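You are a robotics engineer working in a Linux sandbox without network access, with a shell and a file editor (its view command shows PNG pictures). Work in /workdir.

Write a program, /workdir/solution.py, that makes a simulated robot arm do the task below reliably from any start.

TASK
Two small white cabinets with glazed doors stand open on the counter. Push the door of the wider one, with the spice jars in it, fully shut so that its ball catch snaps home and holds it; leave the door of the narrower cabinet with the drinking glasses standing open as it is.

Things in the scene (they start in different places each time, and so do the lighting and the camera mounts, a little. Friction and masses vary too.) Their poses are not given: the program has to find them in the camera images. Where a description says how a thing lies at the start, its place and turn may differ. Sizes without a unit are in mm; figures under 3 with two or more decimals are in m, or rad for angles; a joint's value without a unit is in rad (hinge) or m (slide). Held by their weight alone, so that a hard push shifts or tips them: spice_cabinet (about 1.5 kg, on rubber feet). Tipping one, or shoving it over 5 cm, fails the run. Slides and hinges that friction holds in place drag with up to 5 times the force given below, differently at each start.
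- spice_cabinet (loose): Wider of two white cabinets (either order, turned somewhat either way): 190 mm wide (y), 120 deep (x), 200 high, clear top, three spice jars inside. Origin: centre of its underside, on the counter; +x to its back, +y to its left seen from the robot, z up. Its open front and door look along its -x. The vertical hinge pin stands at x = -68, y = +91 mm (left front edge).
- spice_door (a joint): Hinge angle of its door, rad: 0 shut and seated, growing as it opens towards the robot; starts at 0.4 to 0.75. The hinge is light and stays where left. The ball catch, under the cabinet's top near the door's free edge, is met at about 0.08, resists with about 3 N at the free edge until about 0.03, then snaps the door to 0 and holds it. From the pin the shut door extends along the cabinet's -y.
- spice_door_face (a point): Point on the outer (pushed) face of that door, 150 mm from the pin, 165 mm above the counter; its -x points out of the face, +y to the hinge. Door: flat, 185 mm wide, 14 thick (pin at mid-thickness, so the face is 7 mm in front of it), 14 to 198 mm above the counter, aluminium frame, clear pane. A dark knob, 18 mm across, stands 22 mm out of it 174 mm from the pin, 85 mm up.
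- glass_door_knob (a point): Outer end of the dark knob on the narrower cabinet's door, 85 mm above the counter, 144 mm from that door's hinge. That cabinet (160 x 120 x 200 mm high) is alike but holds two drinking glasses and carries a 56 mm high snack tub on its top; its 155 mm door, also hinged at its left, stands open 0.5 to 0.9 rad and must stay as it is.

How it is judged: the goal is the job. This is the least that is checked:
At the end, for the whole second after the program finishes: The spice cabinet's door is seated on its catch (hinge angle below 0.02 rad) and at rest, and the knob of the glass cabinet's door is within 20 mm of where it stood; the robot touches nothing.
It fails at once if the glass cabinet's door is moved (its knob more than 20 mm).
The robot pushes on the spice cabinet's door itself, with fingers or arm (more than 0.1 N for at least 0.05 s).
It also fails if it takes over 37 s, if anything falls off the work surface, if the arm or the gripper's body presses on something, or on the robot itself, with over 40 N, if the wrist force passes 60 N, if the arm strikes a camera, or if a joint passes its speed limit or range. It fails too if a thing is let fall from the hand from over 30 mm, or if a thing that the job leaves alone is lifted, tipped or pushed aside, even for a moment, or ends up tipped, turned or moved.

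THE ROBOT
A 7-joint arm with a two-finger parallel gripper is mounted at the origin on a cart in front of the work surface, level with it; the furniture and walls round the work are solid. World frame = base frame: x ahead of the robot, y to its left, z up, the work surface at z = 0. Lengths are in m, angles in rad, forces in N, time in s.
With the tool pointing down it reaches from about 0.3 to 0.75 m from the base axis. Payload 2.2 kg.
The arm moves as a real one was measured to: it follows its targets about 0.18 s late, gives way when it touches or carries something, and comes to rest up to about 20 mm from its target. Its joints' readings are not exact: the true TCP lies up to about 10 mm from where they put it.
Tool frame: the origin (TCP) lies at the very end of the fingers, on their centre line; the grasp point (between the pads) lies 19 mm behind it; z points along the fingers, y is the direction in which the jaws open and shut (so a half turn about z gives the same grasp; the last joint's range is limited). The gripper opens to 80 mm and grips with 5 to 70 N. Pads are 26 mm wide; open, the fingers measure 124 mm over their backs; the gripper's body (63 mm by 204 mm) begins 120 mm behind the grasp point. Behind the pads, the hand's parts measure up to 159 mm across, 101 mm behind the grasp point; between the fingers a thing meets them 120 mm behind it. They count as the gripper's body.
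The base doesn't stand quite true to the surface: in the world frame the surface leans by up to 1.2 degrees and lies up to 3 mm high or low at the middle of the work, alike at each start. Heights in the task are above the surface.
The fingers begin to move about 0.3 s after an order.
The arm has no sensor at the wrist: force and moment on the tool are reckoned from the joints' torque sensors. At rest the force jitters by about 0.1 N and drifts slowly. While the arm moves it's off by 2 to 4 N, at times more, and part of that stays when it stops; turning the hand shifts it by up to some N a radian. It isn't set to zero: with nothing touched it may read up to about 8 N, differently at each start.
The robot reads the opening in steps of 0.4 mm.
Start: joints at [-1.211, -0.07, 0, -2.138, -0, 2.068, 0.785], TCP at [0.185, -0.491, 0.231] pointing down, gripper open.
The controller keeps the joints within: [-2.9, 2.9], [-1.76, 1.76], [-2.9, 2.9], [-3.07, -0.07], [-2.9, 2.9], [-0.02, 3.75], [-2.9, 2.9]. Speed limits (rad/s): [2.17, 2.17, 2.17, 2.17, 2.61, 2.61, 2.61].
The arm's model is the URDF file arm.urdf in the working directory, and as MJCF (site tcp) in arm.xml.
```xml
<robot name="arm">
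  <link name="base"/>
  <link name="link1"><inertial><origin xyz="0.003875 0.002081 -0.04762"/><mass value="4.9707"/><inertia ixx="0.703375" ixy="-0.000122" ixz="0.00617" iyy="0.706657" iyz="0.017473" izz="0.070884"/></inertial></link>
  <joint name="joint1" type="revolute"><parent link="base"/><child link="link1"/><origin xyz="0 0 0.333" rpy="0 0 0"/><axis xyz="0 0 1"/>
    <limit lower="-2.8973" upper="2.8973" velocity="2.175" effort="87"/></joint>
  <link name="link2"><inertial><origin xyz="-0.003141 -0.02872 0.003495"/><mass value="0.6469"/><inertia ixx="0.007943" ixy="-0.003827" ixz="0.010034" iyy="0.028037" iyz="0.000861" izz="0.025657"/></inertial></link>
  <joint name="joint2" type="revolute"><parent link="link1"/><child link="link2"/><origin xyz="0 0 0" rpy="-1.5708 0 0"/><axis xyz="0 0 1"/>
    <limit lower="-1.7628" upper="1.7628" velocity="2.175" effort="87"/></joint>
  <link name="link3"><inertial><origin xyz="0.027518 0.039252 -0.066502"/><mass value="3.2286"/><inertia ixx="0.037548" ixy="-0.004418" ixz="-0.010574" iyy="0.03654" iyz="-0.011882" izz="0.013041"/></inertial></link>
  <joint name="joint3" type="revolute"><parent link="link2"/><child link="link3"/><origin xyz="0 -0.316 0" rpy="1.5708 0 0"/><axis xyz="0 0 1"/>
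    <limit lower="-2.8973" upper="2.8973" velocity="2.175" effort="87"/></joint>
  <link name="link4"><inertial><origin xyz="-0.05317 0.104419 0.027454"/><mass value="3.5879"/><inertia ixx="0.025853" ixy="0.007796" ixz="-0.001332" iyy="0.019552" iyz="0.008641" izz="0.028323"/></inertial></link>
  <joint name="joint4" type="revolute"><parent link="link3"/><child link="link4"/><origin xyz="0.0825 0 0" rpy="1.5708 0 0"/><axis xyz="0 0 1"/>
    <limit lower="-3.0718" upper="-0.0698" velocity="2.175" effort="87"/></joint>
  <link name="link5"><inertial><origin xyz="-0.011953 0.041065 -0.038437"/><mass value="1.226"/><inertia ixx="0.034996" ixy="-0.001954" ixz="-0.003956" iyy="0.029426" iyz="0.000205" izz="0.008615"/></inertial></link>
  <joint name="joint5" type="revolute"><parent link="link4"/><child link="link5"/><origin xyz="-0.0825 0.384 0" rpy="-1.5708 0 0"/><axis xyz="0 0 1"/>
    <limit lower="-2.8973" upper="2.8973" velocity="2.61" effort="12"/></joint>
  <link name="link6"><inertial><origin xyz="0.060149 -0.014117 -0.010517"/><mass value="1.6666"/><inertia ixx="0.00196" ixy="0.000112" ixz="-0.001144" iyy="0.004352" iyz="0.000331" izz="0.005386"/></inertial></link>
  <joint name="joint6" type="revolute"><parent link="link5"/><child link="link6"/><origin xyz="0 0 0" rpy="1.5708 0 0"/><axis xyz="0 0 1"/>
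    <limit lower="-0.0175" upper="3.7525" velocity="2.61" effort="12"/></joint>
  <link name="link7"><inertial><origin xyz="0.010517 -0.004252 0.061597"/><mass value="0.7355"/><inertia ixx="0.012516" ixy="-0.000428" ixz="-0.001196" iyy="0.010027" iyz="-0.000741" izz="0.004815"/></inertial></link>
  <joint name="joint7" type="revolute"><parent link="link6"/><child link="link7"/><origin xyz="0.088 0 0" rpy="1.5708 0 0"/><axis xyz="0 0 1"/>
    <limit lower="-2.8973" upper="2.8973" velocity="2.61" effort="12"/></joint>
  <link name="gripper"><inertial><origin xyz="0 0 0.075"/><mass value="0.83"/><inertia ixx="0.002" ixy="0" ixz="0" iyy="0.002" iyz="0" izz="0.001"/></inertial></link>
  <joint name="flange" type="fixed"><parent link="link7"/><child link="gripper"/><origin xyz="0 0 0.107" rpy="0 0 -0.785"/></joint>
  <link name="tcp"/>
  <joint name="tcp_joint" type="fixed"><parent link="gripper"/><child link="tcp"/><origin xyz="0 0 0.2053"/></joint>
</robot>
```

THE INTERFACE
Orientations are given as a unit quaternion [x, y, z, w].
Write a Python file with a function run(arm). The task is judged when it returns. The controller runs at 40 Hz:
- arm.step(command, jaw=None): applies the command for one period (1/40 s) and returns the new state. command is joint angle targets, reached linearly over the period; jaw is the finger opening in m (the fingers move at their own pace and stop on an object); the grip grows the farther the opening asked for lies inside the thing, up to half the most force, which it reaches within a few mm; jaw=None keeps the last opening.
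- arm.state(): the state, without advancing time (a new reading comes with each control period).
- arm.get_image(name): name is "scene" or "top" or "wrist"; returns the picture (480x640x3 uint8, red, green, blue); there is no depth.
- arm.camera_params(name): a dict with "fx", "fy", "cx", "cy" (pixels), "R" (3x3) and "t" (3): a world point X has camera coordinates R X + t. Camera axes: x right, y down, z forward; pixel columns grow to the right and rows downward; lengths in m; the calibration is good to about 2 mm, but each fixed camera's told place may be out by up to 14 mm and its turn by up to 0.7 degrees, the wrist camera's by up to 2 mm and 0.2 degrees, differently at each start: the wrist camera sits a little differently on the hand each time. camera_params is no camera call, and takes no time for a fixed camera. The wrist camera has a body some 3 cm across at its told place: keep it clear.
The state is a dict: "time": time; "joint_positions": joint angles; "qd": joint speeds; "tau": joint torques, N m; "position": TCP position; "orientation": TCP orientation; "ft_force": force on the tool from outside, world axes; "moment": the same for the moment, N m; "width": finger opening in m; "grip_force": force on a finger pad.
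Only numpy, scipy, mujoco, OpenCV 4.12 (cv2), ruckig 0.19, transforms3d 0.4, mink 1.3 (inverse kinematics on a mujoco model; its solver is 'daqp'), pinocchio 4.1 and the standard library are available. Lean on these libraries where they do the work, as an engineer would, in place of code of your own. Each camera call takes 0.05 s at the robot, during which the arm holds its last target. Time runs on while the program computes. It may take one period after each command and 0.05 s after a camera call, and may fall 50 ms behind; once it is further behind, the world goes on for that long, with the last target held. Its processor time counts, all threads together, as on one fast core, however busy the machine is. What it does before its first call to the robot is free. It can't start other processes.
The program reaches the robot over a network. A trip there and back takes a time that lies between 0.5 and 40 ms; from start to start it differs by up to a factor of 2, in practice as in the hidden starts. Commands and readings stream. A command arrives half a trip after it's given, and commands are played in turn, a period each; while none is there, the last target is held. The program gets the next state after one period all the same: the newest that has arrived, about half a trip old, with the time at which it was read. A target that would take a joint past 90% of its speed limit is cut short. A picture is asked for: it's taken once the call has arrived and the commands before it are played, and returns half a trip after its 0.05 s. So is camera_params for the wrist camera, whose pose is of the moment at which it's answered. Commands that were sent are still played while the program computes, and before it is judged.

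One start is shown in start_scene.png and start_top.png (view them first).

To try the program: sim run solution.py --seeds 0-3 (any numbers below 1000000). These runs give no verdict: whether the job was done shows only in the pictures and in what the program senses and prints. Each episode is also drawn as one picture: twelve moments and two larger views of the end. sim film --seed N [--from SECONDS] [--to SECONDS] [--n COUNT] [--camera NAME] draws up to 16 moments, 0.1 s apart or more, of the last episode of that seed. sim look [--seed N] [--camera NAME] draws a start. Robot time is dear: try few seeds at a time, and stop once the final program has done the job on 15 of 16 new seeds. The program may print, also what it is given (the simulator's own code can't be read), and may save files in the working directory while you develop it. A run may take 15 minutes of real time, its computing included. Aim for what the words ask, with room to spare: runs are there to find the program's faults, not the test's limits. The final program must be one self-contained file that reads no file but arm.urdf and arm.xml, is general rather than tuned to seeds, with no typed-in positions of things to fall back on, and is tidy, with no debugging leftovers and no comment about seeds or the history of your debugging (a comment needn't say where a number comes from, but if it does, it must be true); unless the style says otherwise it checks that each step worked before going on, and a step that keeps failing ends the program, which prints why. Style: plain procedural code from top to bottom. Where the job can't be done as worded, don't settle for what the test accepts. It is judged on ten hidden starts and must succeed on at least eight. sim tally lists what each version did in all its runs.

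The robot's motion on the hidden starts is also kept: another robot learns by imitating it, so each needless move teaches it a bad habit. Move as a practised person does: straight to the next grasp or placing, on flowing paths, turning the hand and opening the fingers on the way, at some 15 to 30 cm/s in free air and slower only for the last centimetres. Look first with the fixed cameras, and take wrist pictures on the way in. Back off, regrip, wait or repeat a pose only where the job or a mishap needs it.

View /workdir/start_scene.png

View /workdir/start_top.png

```bash
cd /workdir; ls -la; cat arm.xml; sim --help; nproc
```

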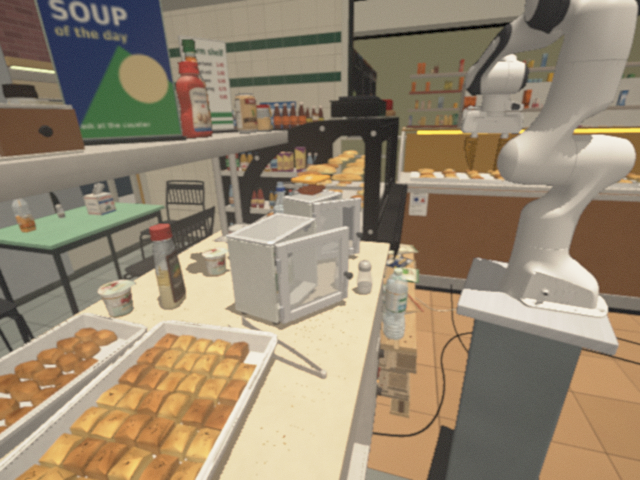

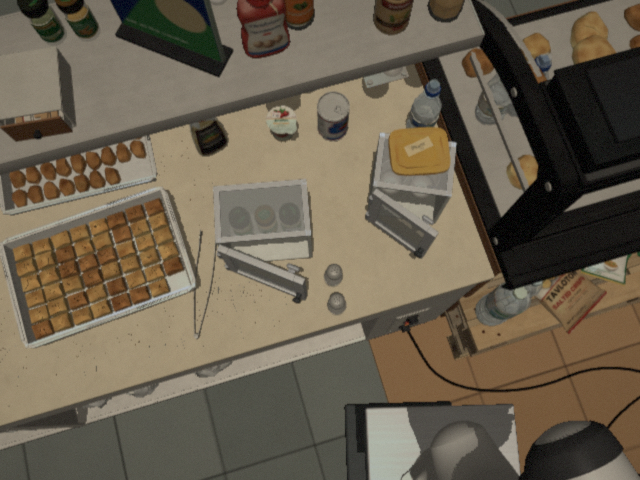

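```text
total 988
drwxr-xr-x  3 agent agent   4096 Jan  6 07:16 .
drwxr-xr-x 23 root  root    4096 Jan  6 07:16 ..
-rw-r--r--  1 agent agent   3568 Jan  1  1970 arm.urdf
-rw-r--r--  1 agent agent   2540 Jan  1  1970 arm.xml
drwxr-xr-x  2 agent agent   4096 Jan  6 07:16 pics
-rw-r--r--  1 agent agent 484641 Jan  1  1970 start_scene.png
-rw-r--r--  1 agent agent 499795 Jan  1  1970 start_top.png
<mujoco model="arm">
  <compiler angle="radian" eulerseq="XYZ"/>
  <worldbody>
    <body name="link1" pos="0 0 0.333" euler="0 0 0">
      <joint name="joint1" axis="0 0 1" range="-2.8973 2.8973" armature="0.0347"/>
      <inertial pos="0.003875 0.002081 -0.04762" mass="4.9707" fullinertia="0.703375 0.706657 0.070884 -0.000122 0.00617 0.017473"/>
      <body name="link2" pos="0 0 0" euler="-1.5708 0 0">
        <joint name="joint2" axis="0 0 1" range="-1.7628 1.7628" armature="0.0878"/>
        <inertial pos="-0.003141 -0.02872 0.003495" mass="0.6469" fullinertia="0.007943 0.028037 0.025657 -0.003827 0.010034 0.000861"/>
        <body name="link3" pos="0 -0.316 0" euler="1.5708 0 0">
          <joint name="joint3" axis="0 0 1" range="-2.8973 2.8973" armature="0.0958"/>
          <inertial pos="0.027518 0.039252 -0.066502" mass="3.2286" fullinertia="0.037548 0.03654 0.013041 -0.004418 -0.010574 -0.011882"/>
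          <body name="link4" pos="0.0825 0 0" euler="1.5708 0 0">
            <joint name="joint4" axis="0 0 1" range="-3.0718 -0.0698" armature="0.032"/>
            <inertial pos="-0.05317 0.104419 0.027454" mass="3.5879" fullinertia="0.025853 0.019552 0.028323 0.007796 -0.001332 0.008641"/>
            <body name="link5" pos="-0.0825 0.384 0" euler="-1.5708 0 0">
              <joint name="joint5" axis="0 0 1" range="-2.8973 2.8973" armature="0.0621"/>
              <inertial pos="-0.011953 0.041065 -0.038437" mass="1.226" fullinertia="0.034996 0.029426 0.008615 -0.001954 -0.003956 0.000205"/>
              <body name="link6" pos="0 0 0" euler="1.5708 0 0">
                <joint name="joint6" axis="0 0 1" range="-0.0175 3.7525" armature="0.0664"/>
                <inertial pos="0.060149 -0.014117 -0.010517" mass="1.6666" fullinertia="0.00196 0.004352 0.005386 0.000112 -0.001144 0.000331"/>
                <body name="link7" pos="0.088 0 0" euler="1.5708 0 0">
                  <joint name="joint7" axis="0 0 1" range="-2.8973 2.8973" armature="0.021"/>
                  <inertial pos="0.010517 -0.004252 0.061597" mass="0.7355" fullinertia="0.012516 0.010027 0.004815 -0.000428 -0.001196 -0.000741"/>
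                  <body name="gripper" pos="0 0 0.107" euler="0 0 -0.785">
                    <inertial pos="0 0 0.075" mass="0.83" diaginertia="0.002 0.002 0.001"/>
                    <site name="tcp" pos="0 0 0.2053"/>
                  </body>
                </body>
              </body>
            </body>
          </body>
        </body>
      </body>
    </body>
  </worldbody>
</mujoco>usage: sim [-h] {run,look,film,tally} ...

positional arguments:
  {run,look,film,tally}

options:
  -h, --help            show this help message and exit
4
```

```bash
cd /workdir; for c in run look film tally; do sim $c --help; done; ls pics; for s in 0 1 2 3 4 5; do sim look --seed $s --camera top; done
```

```text
usage: sim run [-h] [--seeds SEEDS] [--film] program

positional arguments:
  program

options:
  -h, --help     show this help message and exit
  --seeds SEEDS
  --film
usage: sim look [-h] [--seed SEED] [--camera CAMERA]

options:
  -h, --help       show this help message and exit
  --seed SEED
  --camera CAMERA
usage: sim film [-h] [--seed SEED] [--from START] [--to STOP] [--n N]
                [--camera CAMERA]

options:
  -h, --help       show this help message and exit
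  --seed SEED
  --from START
  --to STOP
  --n N
  --camera CAMERA
usage: sim tally [-h] [program]

positional arguments:
  program

options:
  -h, --help  show this help message and exit
picture: /workdir/pics/look_1.png
picture: /workdir/pics/look_2.png
picture: /workdir/pics/look_3.png
picture: /workdir/pics/look_4.png
picture: /workdir/pics/look_5.png
picture: /workdir/pics/look_6.png
```

```bash
cd /workdir; python -c "
import cv2,numpy as np
im=[cv2.imread(f'pics/look_{i}.png') for i in range(1,7)]
print(im[0].shape)
cv2.imwrite('m.png',np.vstack([np.hstack(im[:3]),np.hstack(im[3:])]))"; sim look --seed 0 --camera wrist
```

View /workdir/m.png

View /workdir/pics/look_7.png

```text
(480, 640, 3)
picture: /workdir/pics/look_7.png
```

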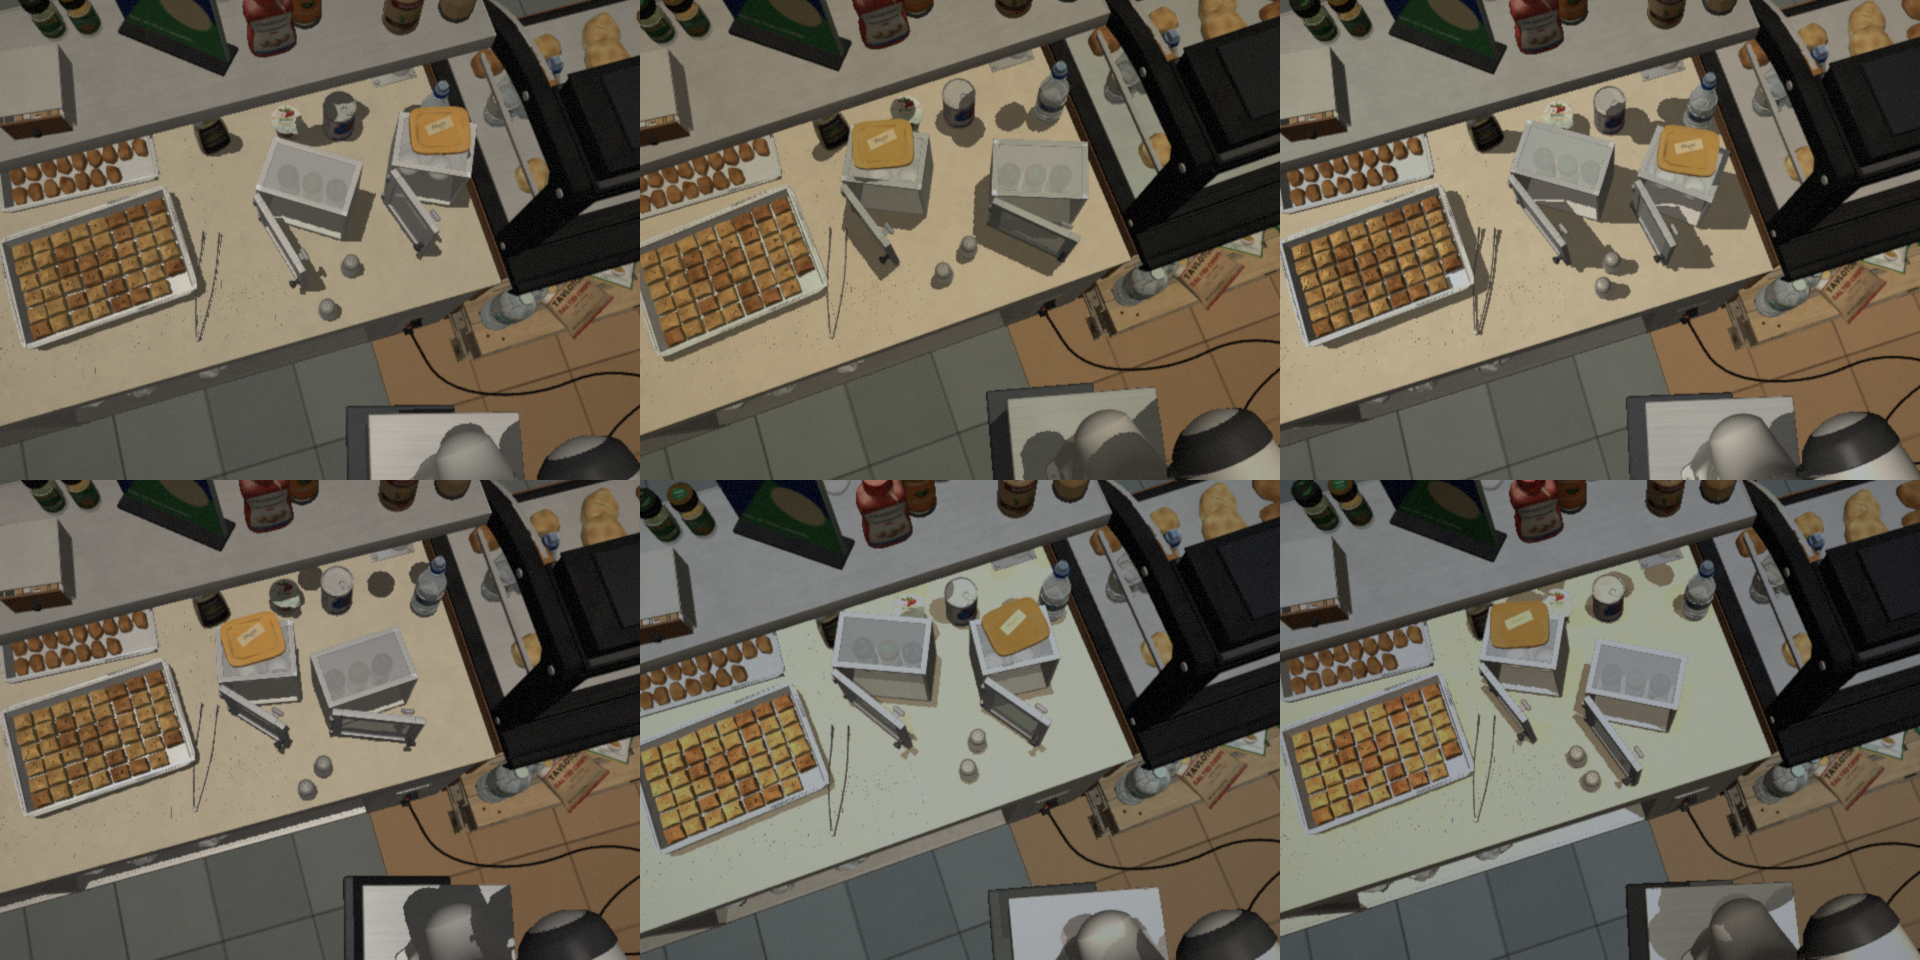

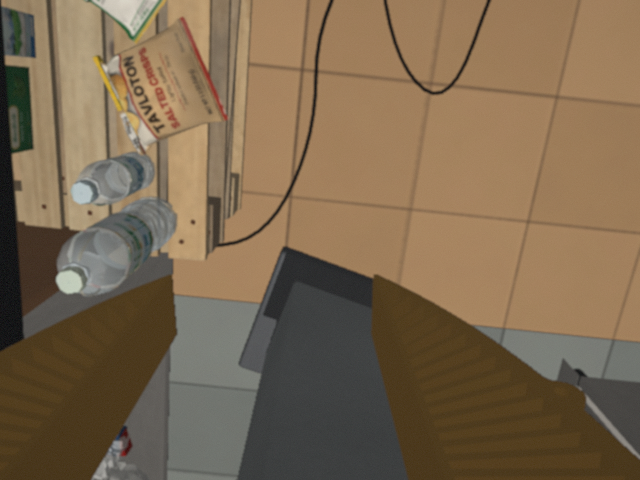

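```bash
cd /workdir; mkdir -p data; cat > cap.py <<'E'
import numpy as np, pickle, os, glob
def run(arm):
    d={}
    for n in ("top","scene","wrist"):
        d[n]=(arm.get_image(n),arm.camera_params(n))
    d['state']=arm.state()
    k=len(glob.glob('/workdir/data/cap*.pkl'))
    import time
    pickle.dump(d,open(f'/workdir/data/cap{time.time():.2f}.pkl','wb'))
    np.set_printoptions(precision=4,suppress=True)
    for n in ("top","scene","wrist"):
        c=d[n][1]; R=np.array(c['R']); print(n,c['fx'],c['fy'],c['cx'],c['cy'],-R.T@np.array(c['t']),R.ravel())
    print(d['state'])
E
sim run cap.py --seeds 0-5; ls data pics
```

```text
seed 0: ran (1.47 s)
  peaks (forces smoothed over 0.04 s; joint_speed as a share of its limit): {'wrist_N': 0.09, 'joint_speed': 0.0}
  printed:
    top 632.4750823012743 632.4750823012743 323.32941599510787 240.1478436394158 [0.1722 0.2667 1.3912] [-0.0247 -0.9997  0.0075 -0.9667  0.0219 -0.255   0.2548 -0.0136 -0.9669]
    scene 318.4907571888984 318.4907571888984 315.90030252472536 237.5725931398801 [0.1028 0.909  0.4085] [-0.8889 -0.4577 -0.0218 -0.1428  0.322  -0.9359  0.4354 -0.8288 -0.3516]
    wrist 487.3788955633942 487.3788955633942 313.9813323097982 235.8248801626541 [ 0.1956 -0.5688  0.4148] [-0.9359 -0.3523 -0.0009 -0.34    0.9024  0.2647 -0.0925  0.248  -0.9643]
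    {'time': 0.175, 'joint_positions': array([-1.211 , -0.0704,  0.    , -2.1415,  0.    ,  2.0679,  0.785 ]), 'qd': array([-0.0005,  0.0007,  0.0005,  0.0003, -0.0011,  0.0002, -0.0008]), 'tau': array([ -2.1196, -31.2566,  -2.1856,  26.6259,   0.1389,   3.6942,
             0.1189]), 'position': array([ 0.1844, -0.4901,  0.2296]), 'orientation': array([ 0.8222, -0.5691, -0.0013, -0.0009]), 'ft_force': array([ 2.7343,  3.4752, -5.5498]), 'moment': array([ 0.5444, -0.158 ,  0.1517]), 'grip_force': 0.0, 'width': 0.080608}
seed 1: ran (1.47 s)
  peaks (forces smoothed over 0.04 s; joint_speed as a share of its limit): {'wrist_N': 0.09, 'joint_speed': 0.0}
  printed:
    top 632.4750823012743 632.4750823012743 323.32941599510787 240.1478436394158 [0.1621 0.2589 1.3804] [-0.0796 -0.9968 -0.0064 -0.9695  0.0789 -0.2322  0.2319 -0.0123 -0.9727]
    scene 318.4907571888984 318.4907571888984 315.90030252472536 237.5725931398801 [0.1224 0.9297 0.4034] [-0.8653 -0.5012 -0.0057 -0.1744  0.3117 -0.934   0.4699 -0.8072 -0.3572]
    wrist 487.3788955633942 487.3788955633942 313.9813323097982 235.8248801626541 [ 0.1956 -0.5688  0.4148] [-0.9359 -0.3523 -0.0009 -0.34    0.9024  0.2647 -0.0925  0.248  -0.9643]
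    {'time': 0.1667, 'joint_positions': array([-1.211 , -0.0703, -0.    , -2.1415,  0.    ,  2.0679,  0.785 ]), 'qd': array([-0.001 , -0.0001,  0.0001,  0.0013,  0.0002, -0.0003,  0.0008]), 'tau': array([  0.8944, -29.3018,   0.8523,  22.8318,   0.6417,   2.1838,
            -0.0406]), 'position': array([ 0.1843, -0.49  ,  0.2296]), 'orientation': array([ 0.8222, -0.5692, -0.0014, -0.0009]), 'ft_force': array([-0.0554, -4.4939, -1.4089]), 'moment': array([ 0.0062,  0.0202, -0.0236]), 'grip_force': 0.0, 'width': 0.080608}
seed 2: ran (1.47 s)
  peaks (forces smoothed over 0.04 s; joint_speed as a share of its limit): {'wrist_N': 0.09, 'joint_speed': 0.0}
  printed:
    top 632.4750823012743 632.4750823012743 323.32941599510787 240.1478436394158 [0.1553 0.2478 1.4183] [-0.0422 -0.9991 -0.0046 -0.9666  0.042  -0.253   0.2529 -0.0063 -0.9675]
    scene 318.4907571888984 318.4907571888984 315.90030252472536 237.5725931398801 [0.0955 0.9151 0.4091] [-0.8732 -0.4874  0.0011 -0.1786  0.3177 -0.9312  0.4535 -0.8133 -0.3645]
    wrist 487.3788955633942 487.3788955633942 313.9813323097982 235.8248801626541 [ 0.1956 -0.5688  0.4148] [-0.9359 -0.3523 -0.0009 -0.34    0.9024  0.2647 -0.0925  0.248  -0.9643]
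    {'time': 0.175, 'joint_positions': array([-1.211 , -0.0703,  0.    , -2.1415,  0.    ,  2.0679,  0.785 ]), 'qd': array([-0.0013,  0.0007,  0.0004, -0.0013, -0.    ,  0.0018, -0.0014]), 'tau': array([  0.2072, -30.871 ,   0.1388,  25.3502,   0.2635,   2.9211,
             0.0703]), 'position': array([ 0.1844, -0.4901,  0.2296]), 'orientation': array([ 0.8222, -0.5691, -0.0013, -0.0009]), 'ft_force': array([-0.2601, -0.7249, -5.1339]), 'moment': array([ 0.1272, -0.3803,  0.0477]), 'grip_force': 0.0, 'width': 0.080608}
seed 3: ran (1.47 s)
  peaks (forces smoothed over 0.04 s; joint_speed as a share of its limit): {'wrist_N': 0.09, 'joint_speed': 0.0}
  printed:
    top 632.4750823012743 632.4750823012743 323.32941599510787 240.1478436394158 [0.1696 0.2478 1.4115] [-0.0026 -0.9999  0.0118 -0.9712 -0.0003 -0.2382  0.2382 -0.0121 -0.9711]
    scene 318.4907571888984 318.4907571888984 315.90030252472536 237.5725931398801 [0.1077 0.9287 0.4139] [-0.8667 -0.4983  0.0225 -0.1913  0.2905 -0.9376  0.4607 -0.8169 -0.3471]
    wrist 487.3788955633942 487.3788955633942 313.9813323097982 235.8248801626541 [ 0.1956 -0.5688  0.4148] [-0.9359 -0.3523 -0.0009 -0.34    0.9024  0.2647 -0.0925  0.248  -0.9643]
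    {'time': 0.1667, 'joint_positions': array([-1.211 , -0.0703,  0.    , -2.1415,  0.0001,  2.0679,  0.785 ]), 'qd': array([ 0.0003, -0.    ,  0.0024, -0.0003,  0.0005,  0.0007, -0.0011]), 'tau': array([ -1.193 , -27.014 ,  -1.2668,  22.1496,   0.3998,   2.257 ,
             0.0826]), 'position': array([ 0.1844, -0.49  ,  0.2296]), 'orientation': array([ 0.8222, -0.5692, -0.0013, -0.001 ]), 'ft_force': array([1.9188, 0.9167, 1.9909]), 'moment': array([-0.0238, -0.1452,  0.078 ]), 'grip_force': 0.0, 'width': 0.080608}
seed 4: ran (1.47 s)
  peaks (forces smoothed over 0.04 s; joint_speed as a share of its limit): {'wrist_N': 0.09, 'joint_speed': 0.0}
  printed:
    top 632.4750823012743 632.4750823012743 323.32941599510787 240.1478436394158 [0.1659 0.2559 1.3735] [-0.0856 -0.9963 -0.0018 -0.9628  0.0832 -0.2571  0.2563 -0.0203 -0.9664]
    scene 318.4907571888984 318.4907571888984 315.90030252472536 237.5725931398801 [0.1133 0.9372 0.4321] [-0.8728 -0.4878  0.0124 -0.1911  0.3183 -0.9285  0.449  -0.8128 -0.371 ]
    wrist 487.3788955633942 487.3788955633942 313.9813323097982 235.8248801626541 [ 0.1956 -0.5688  0.4148] [-0.9359 -0.3523 -0.0009 -0.34    0.9024  0.2647 -0.0925  0.248  -0.9643]
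    {'time': 0.175, 'joint_positions': array([-1.2109, -0.0703,  0.    , -2.1415,  0.    ,  2.0679,  0.785 ]), 'qd': array([-0.0003, -0.0008,  0.0012, -0.001 ,  0.0012,  0.0005, -0.0006]), 'tau': array([  2.9021, -28.7808,   2.8503,  24.0108,   1.7858,   2.7777,
             0.2479]), 'position': array([ 0.1844, -0.49  ,  0.2296]), 'orientation': array([ 0.8222, -0.5691, -0.0013, -0.0009]), 'ft_force': array([-5.9632, -1.2825, -1.3303]), 'moment': array([-0.2489,  0.8346,  0.2829]), 'grip_force': 0.0, 'width': 0.080608}
seed 5: ran (1.48 s)
  peaks (forces smoothed over 0.04 s; joint_speed as a share of its limit): {'wrist_N': 0.09, 'joint_speed': 0.0}
  printed:
    top 632.4750823012743 632.4750823012743 323.32941599510787 240.1478436394158 [0.1428 0.2549 1.4058] [-0.054  -0.9985  0.0024 -0.9633  0.0515 -0.2634  0.2629 -0.0165 -0.9647]
    scene 318.4907571888984 318.4907571888984 315.90030252472536 237.5725931398801 [0.1135 0.9417 0.4062] [-0.8625 -0.5061 -0.0065 -0.1541  0.2748 -0.9491  0.4821 -0.8175 -0.315 ]
    wrist 487.3788955633942 487.3788955633942 313.9813323097982 235.8248801626541 [ 0.1956 -0.5688  0.4148] [-0.9359 -0.3523 -0.0009 -0.34    0.9024  0.2647 -0.0925  0.248  -0.9643]
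    {'time': 0.1833, 'joint_positions': array([-1.211 , -0.0703, -0.    , -2.1415, -0.    ,  2.0679,  0.785 ]), 'qd': array([-0.0001, -0.0003,  0.0004,  0.0003,  0.0014, -0.0007, -0.0003]), 'tau': array([  1.1408, -27.798 ,   1.0448,  21.5913,   0.9263,   0.9971,
            -0.4461]), 'position': array([ 0.1843, -0.49  ,  0.2296]), 'orientation': array([ 0.8222, -0.5692, -0.0013, -0.0009]), 'ft_force': array([-0.0111, -3.7504, -0.9269]), 'moment': array([-1.3085,  0.1182, -0.4525]), 'grip_force': 0.0, 'width': 0.080608}
6 run
data:
cap1799219995.96.pkl
cap1799219996.52.pkl
cap1799219996.86.pkl
cap1799219999.87.pkl
cap1799220007.66.pkl
cap1799220008.12.pkl

pics:
look_1.png
look_2.png
look_3.png
look_4.png
look_5.png
look_6.png
look_7.png
```

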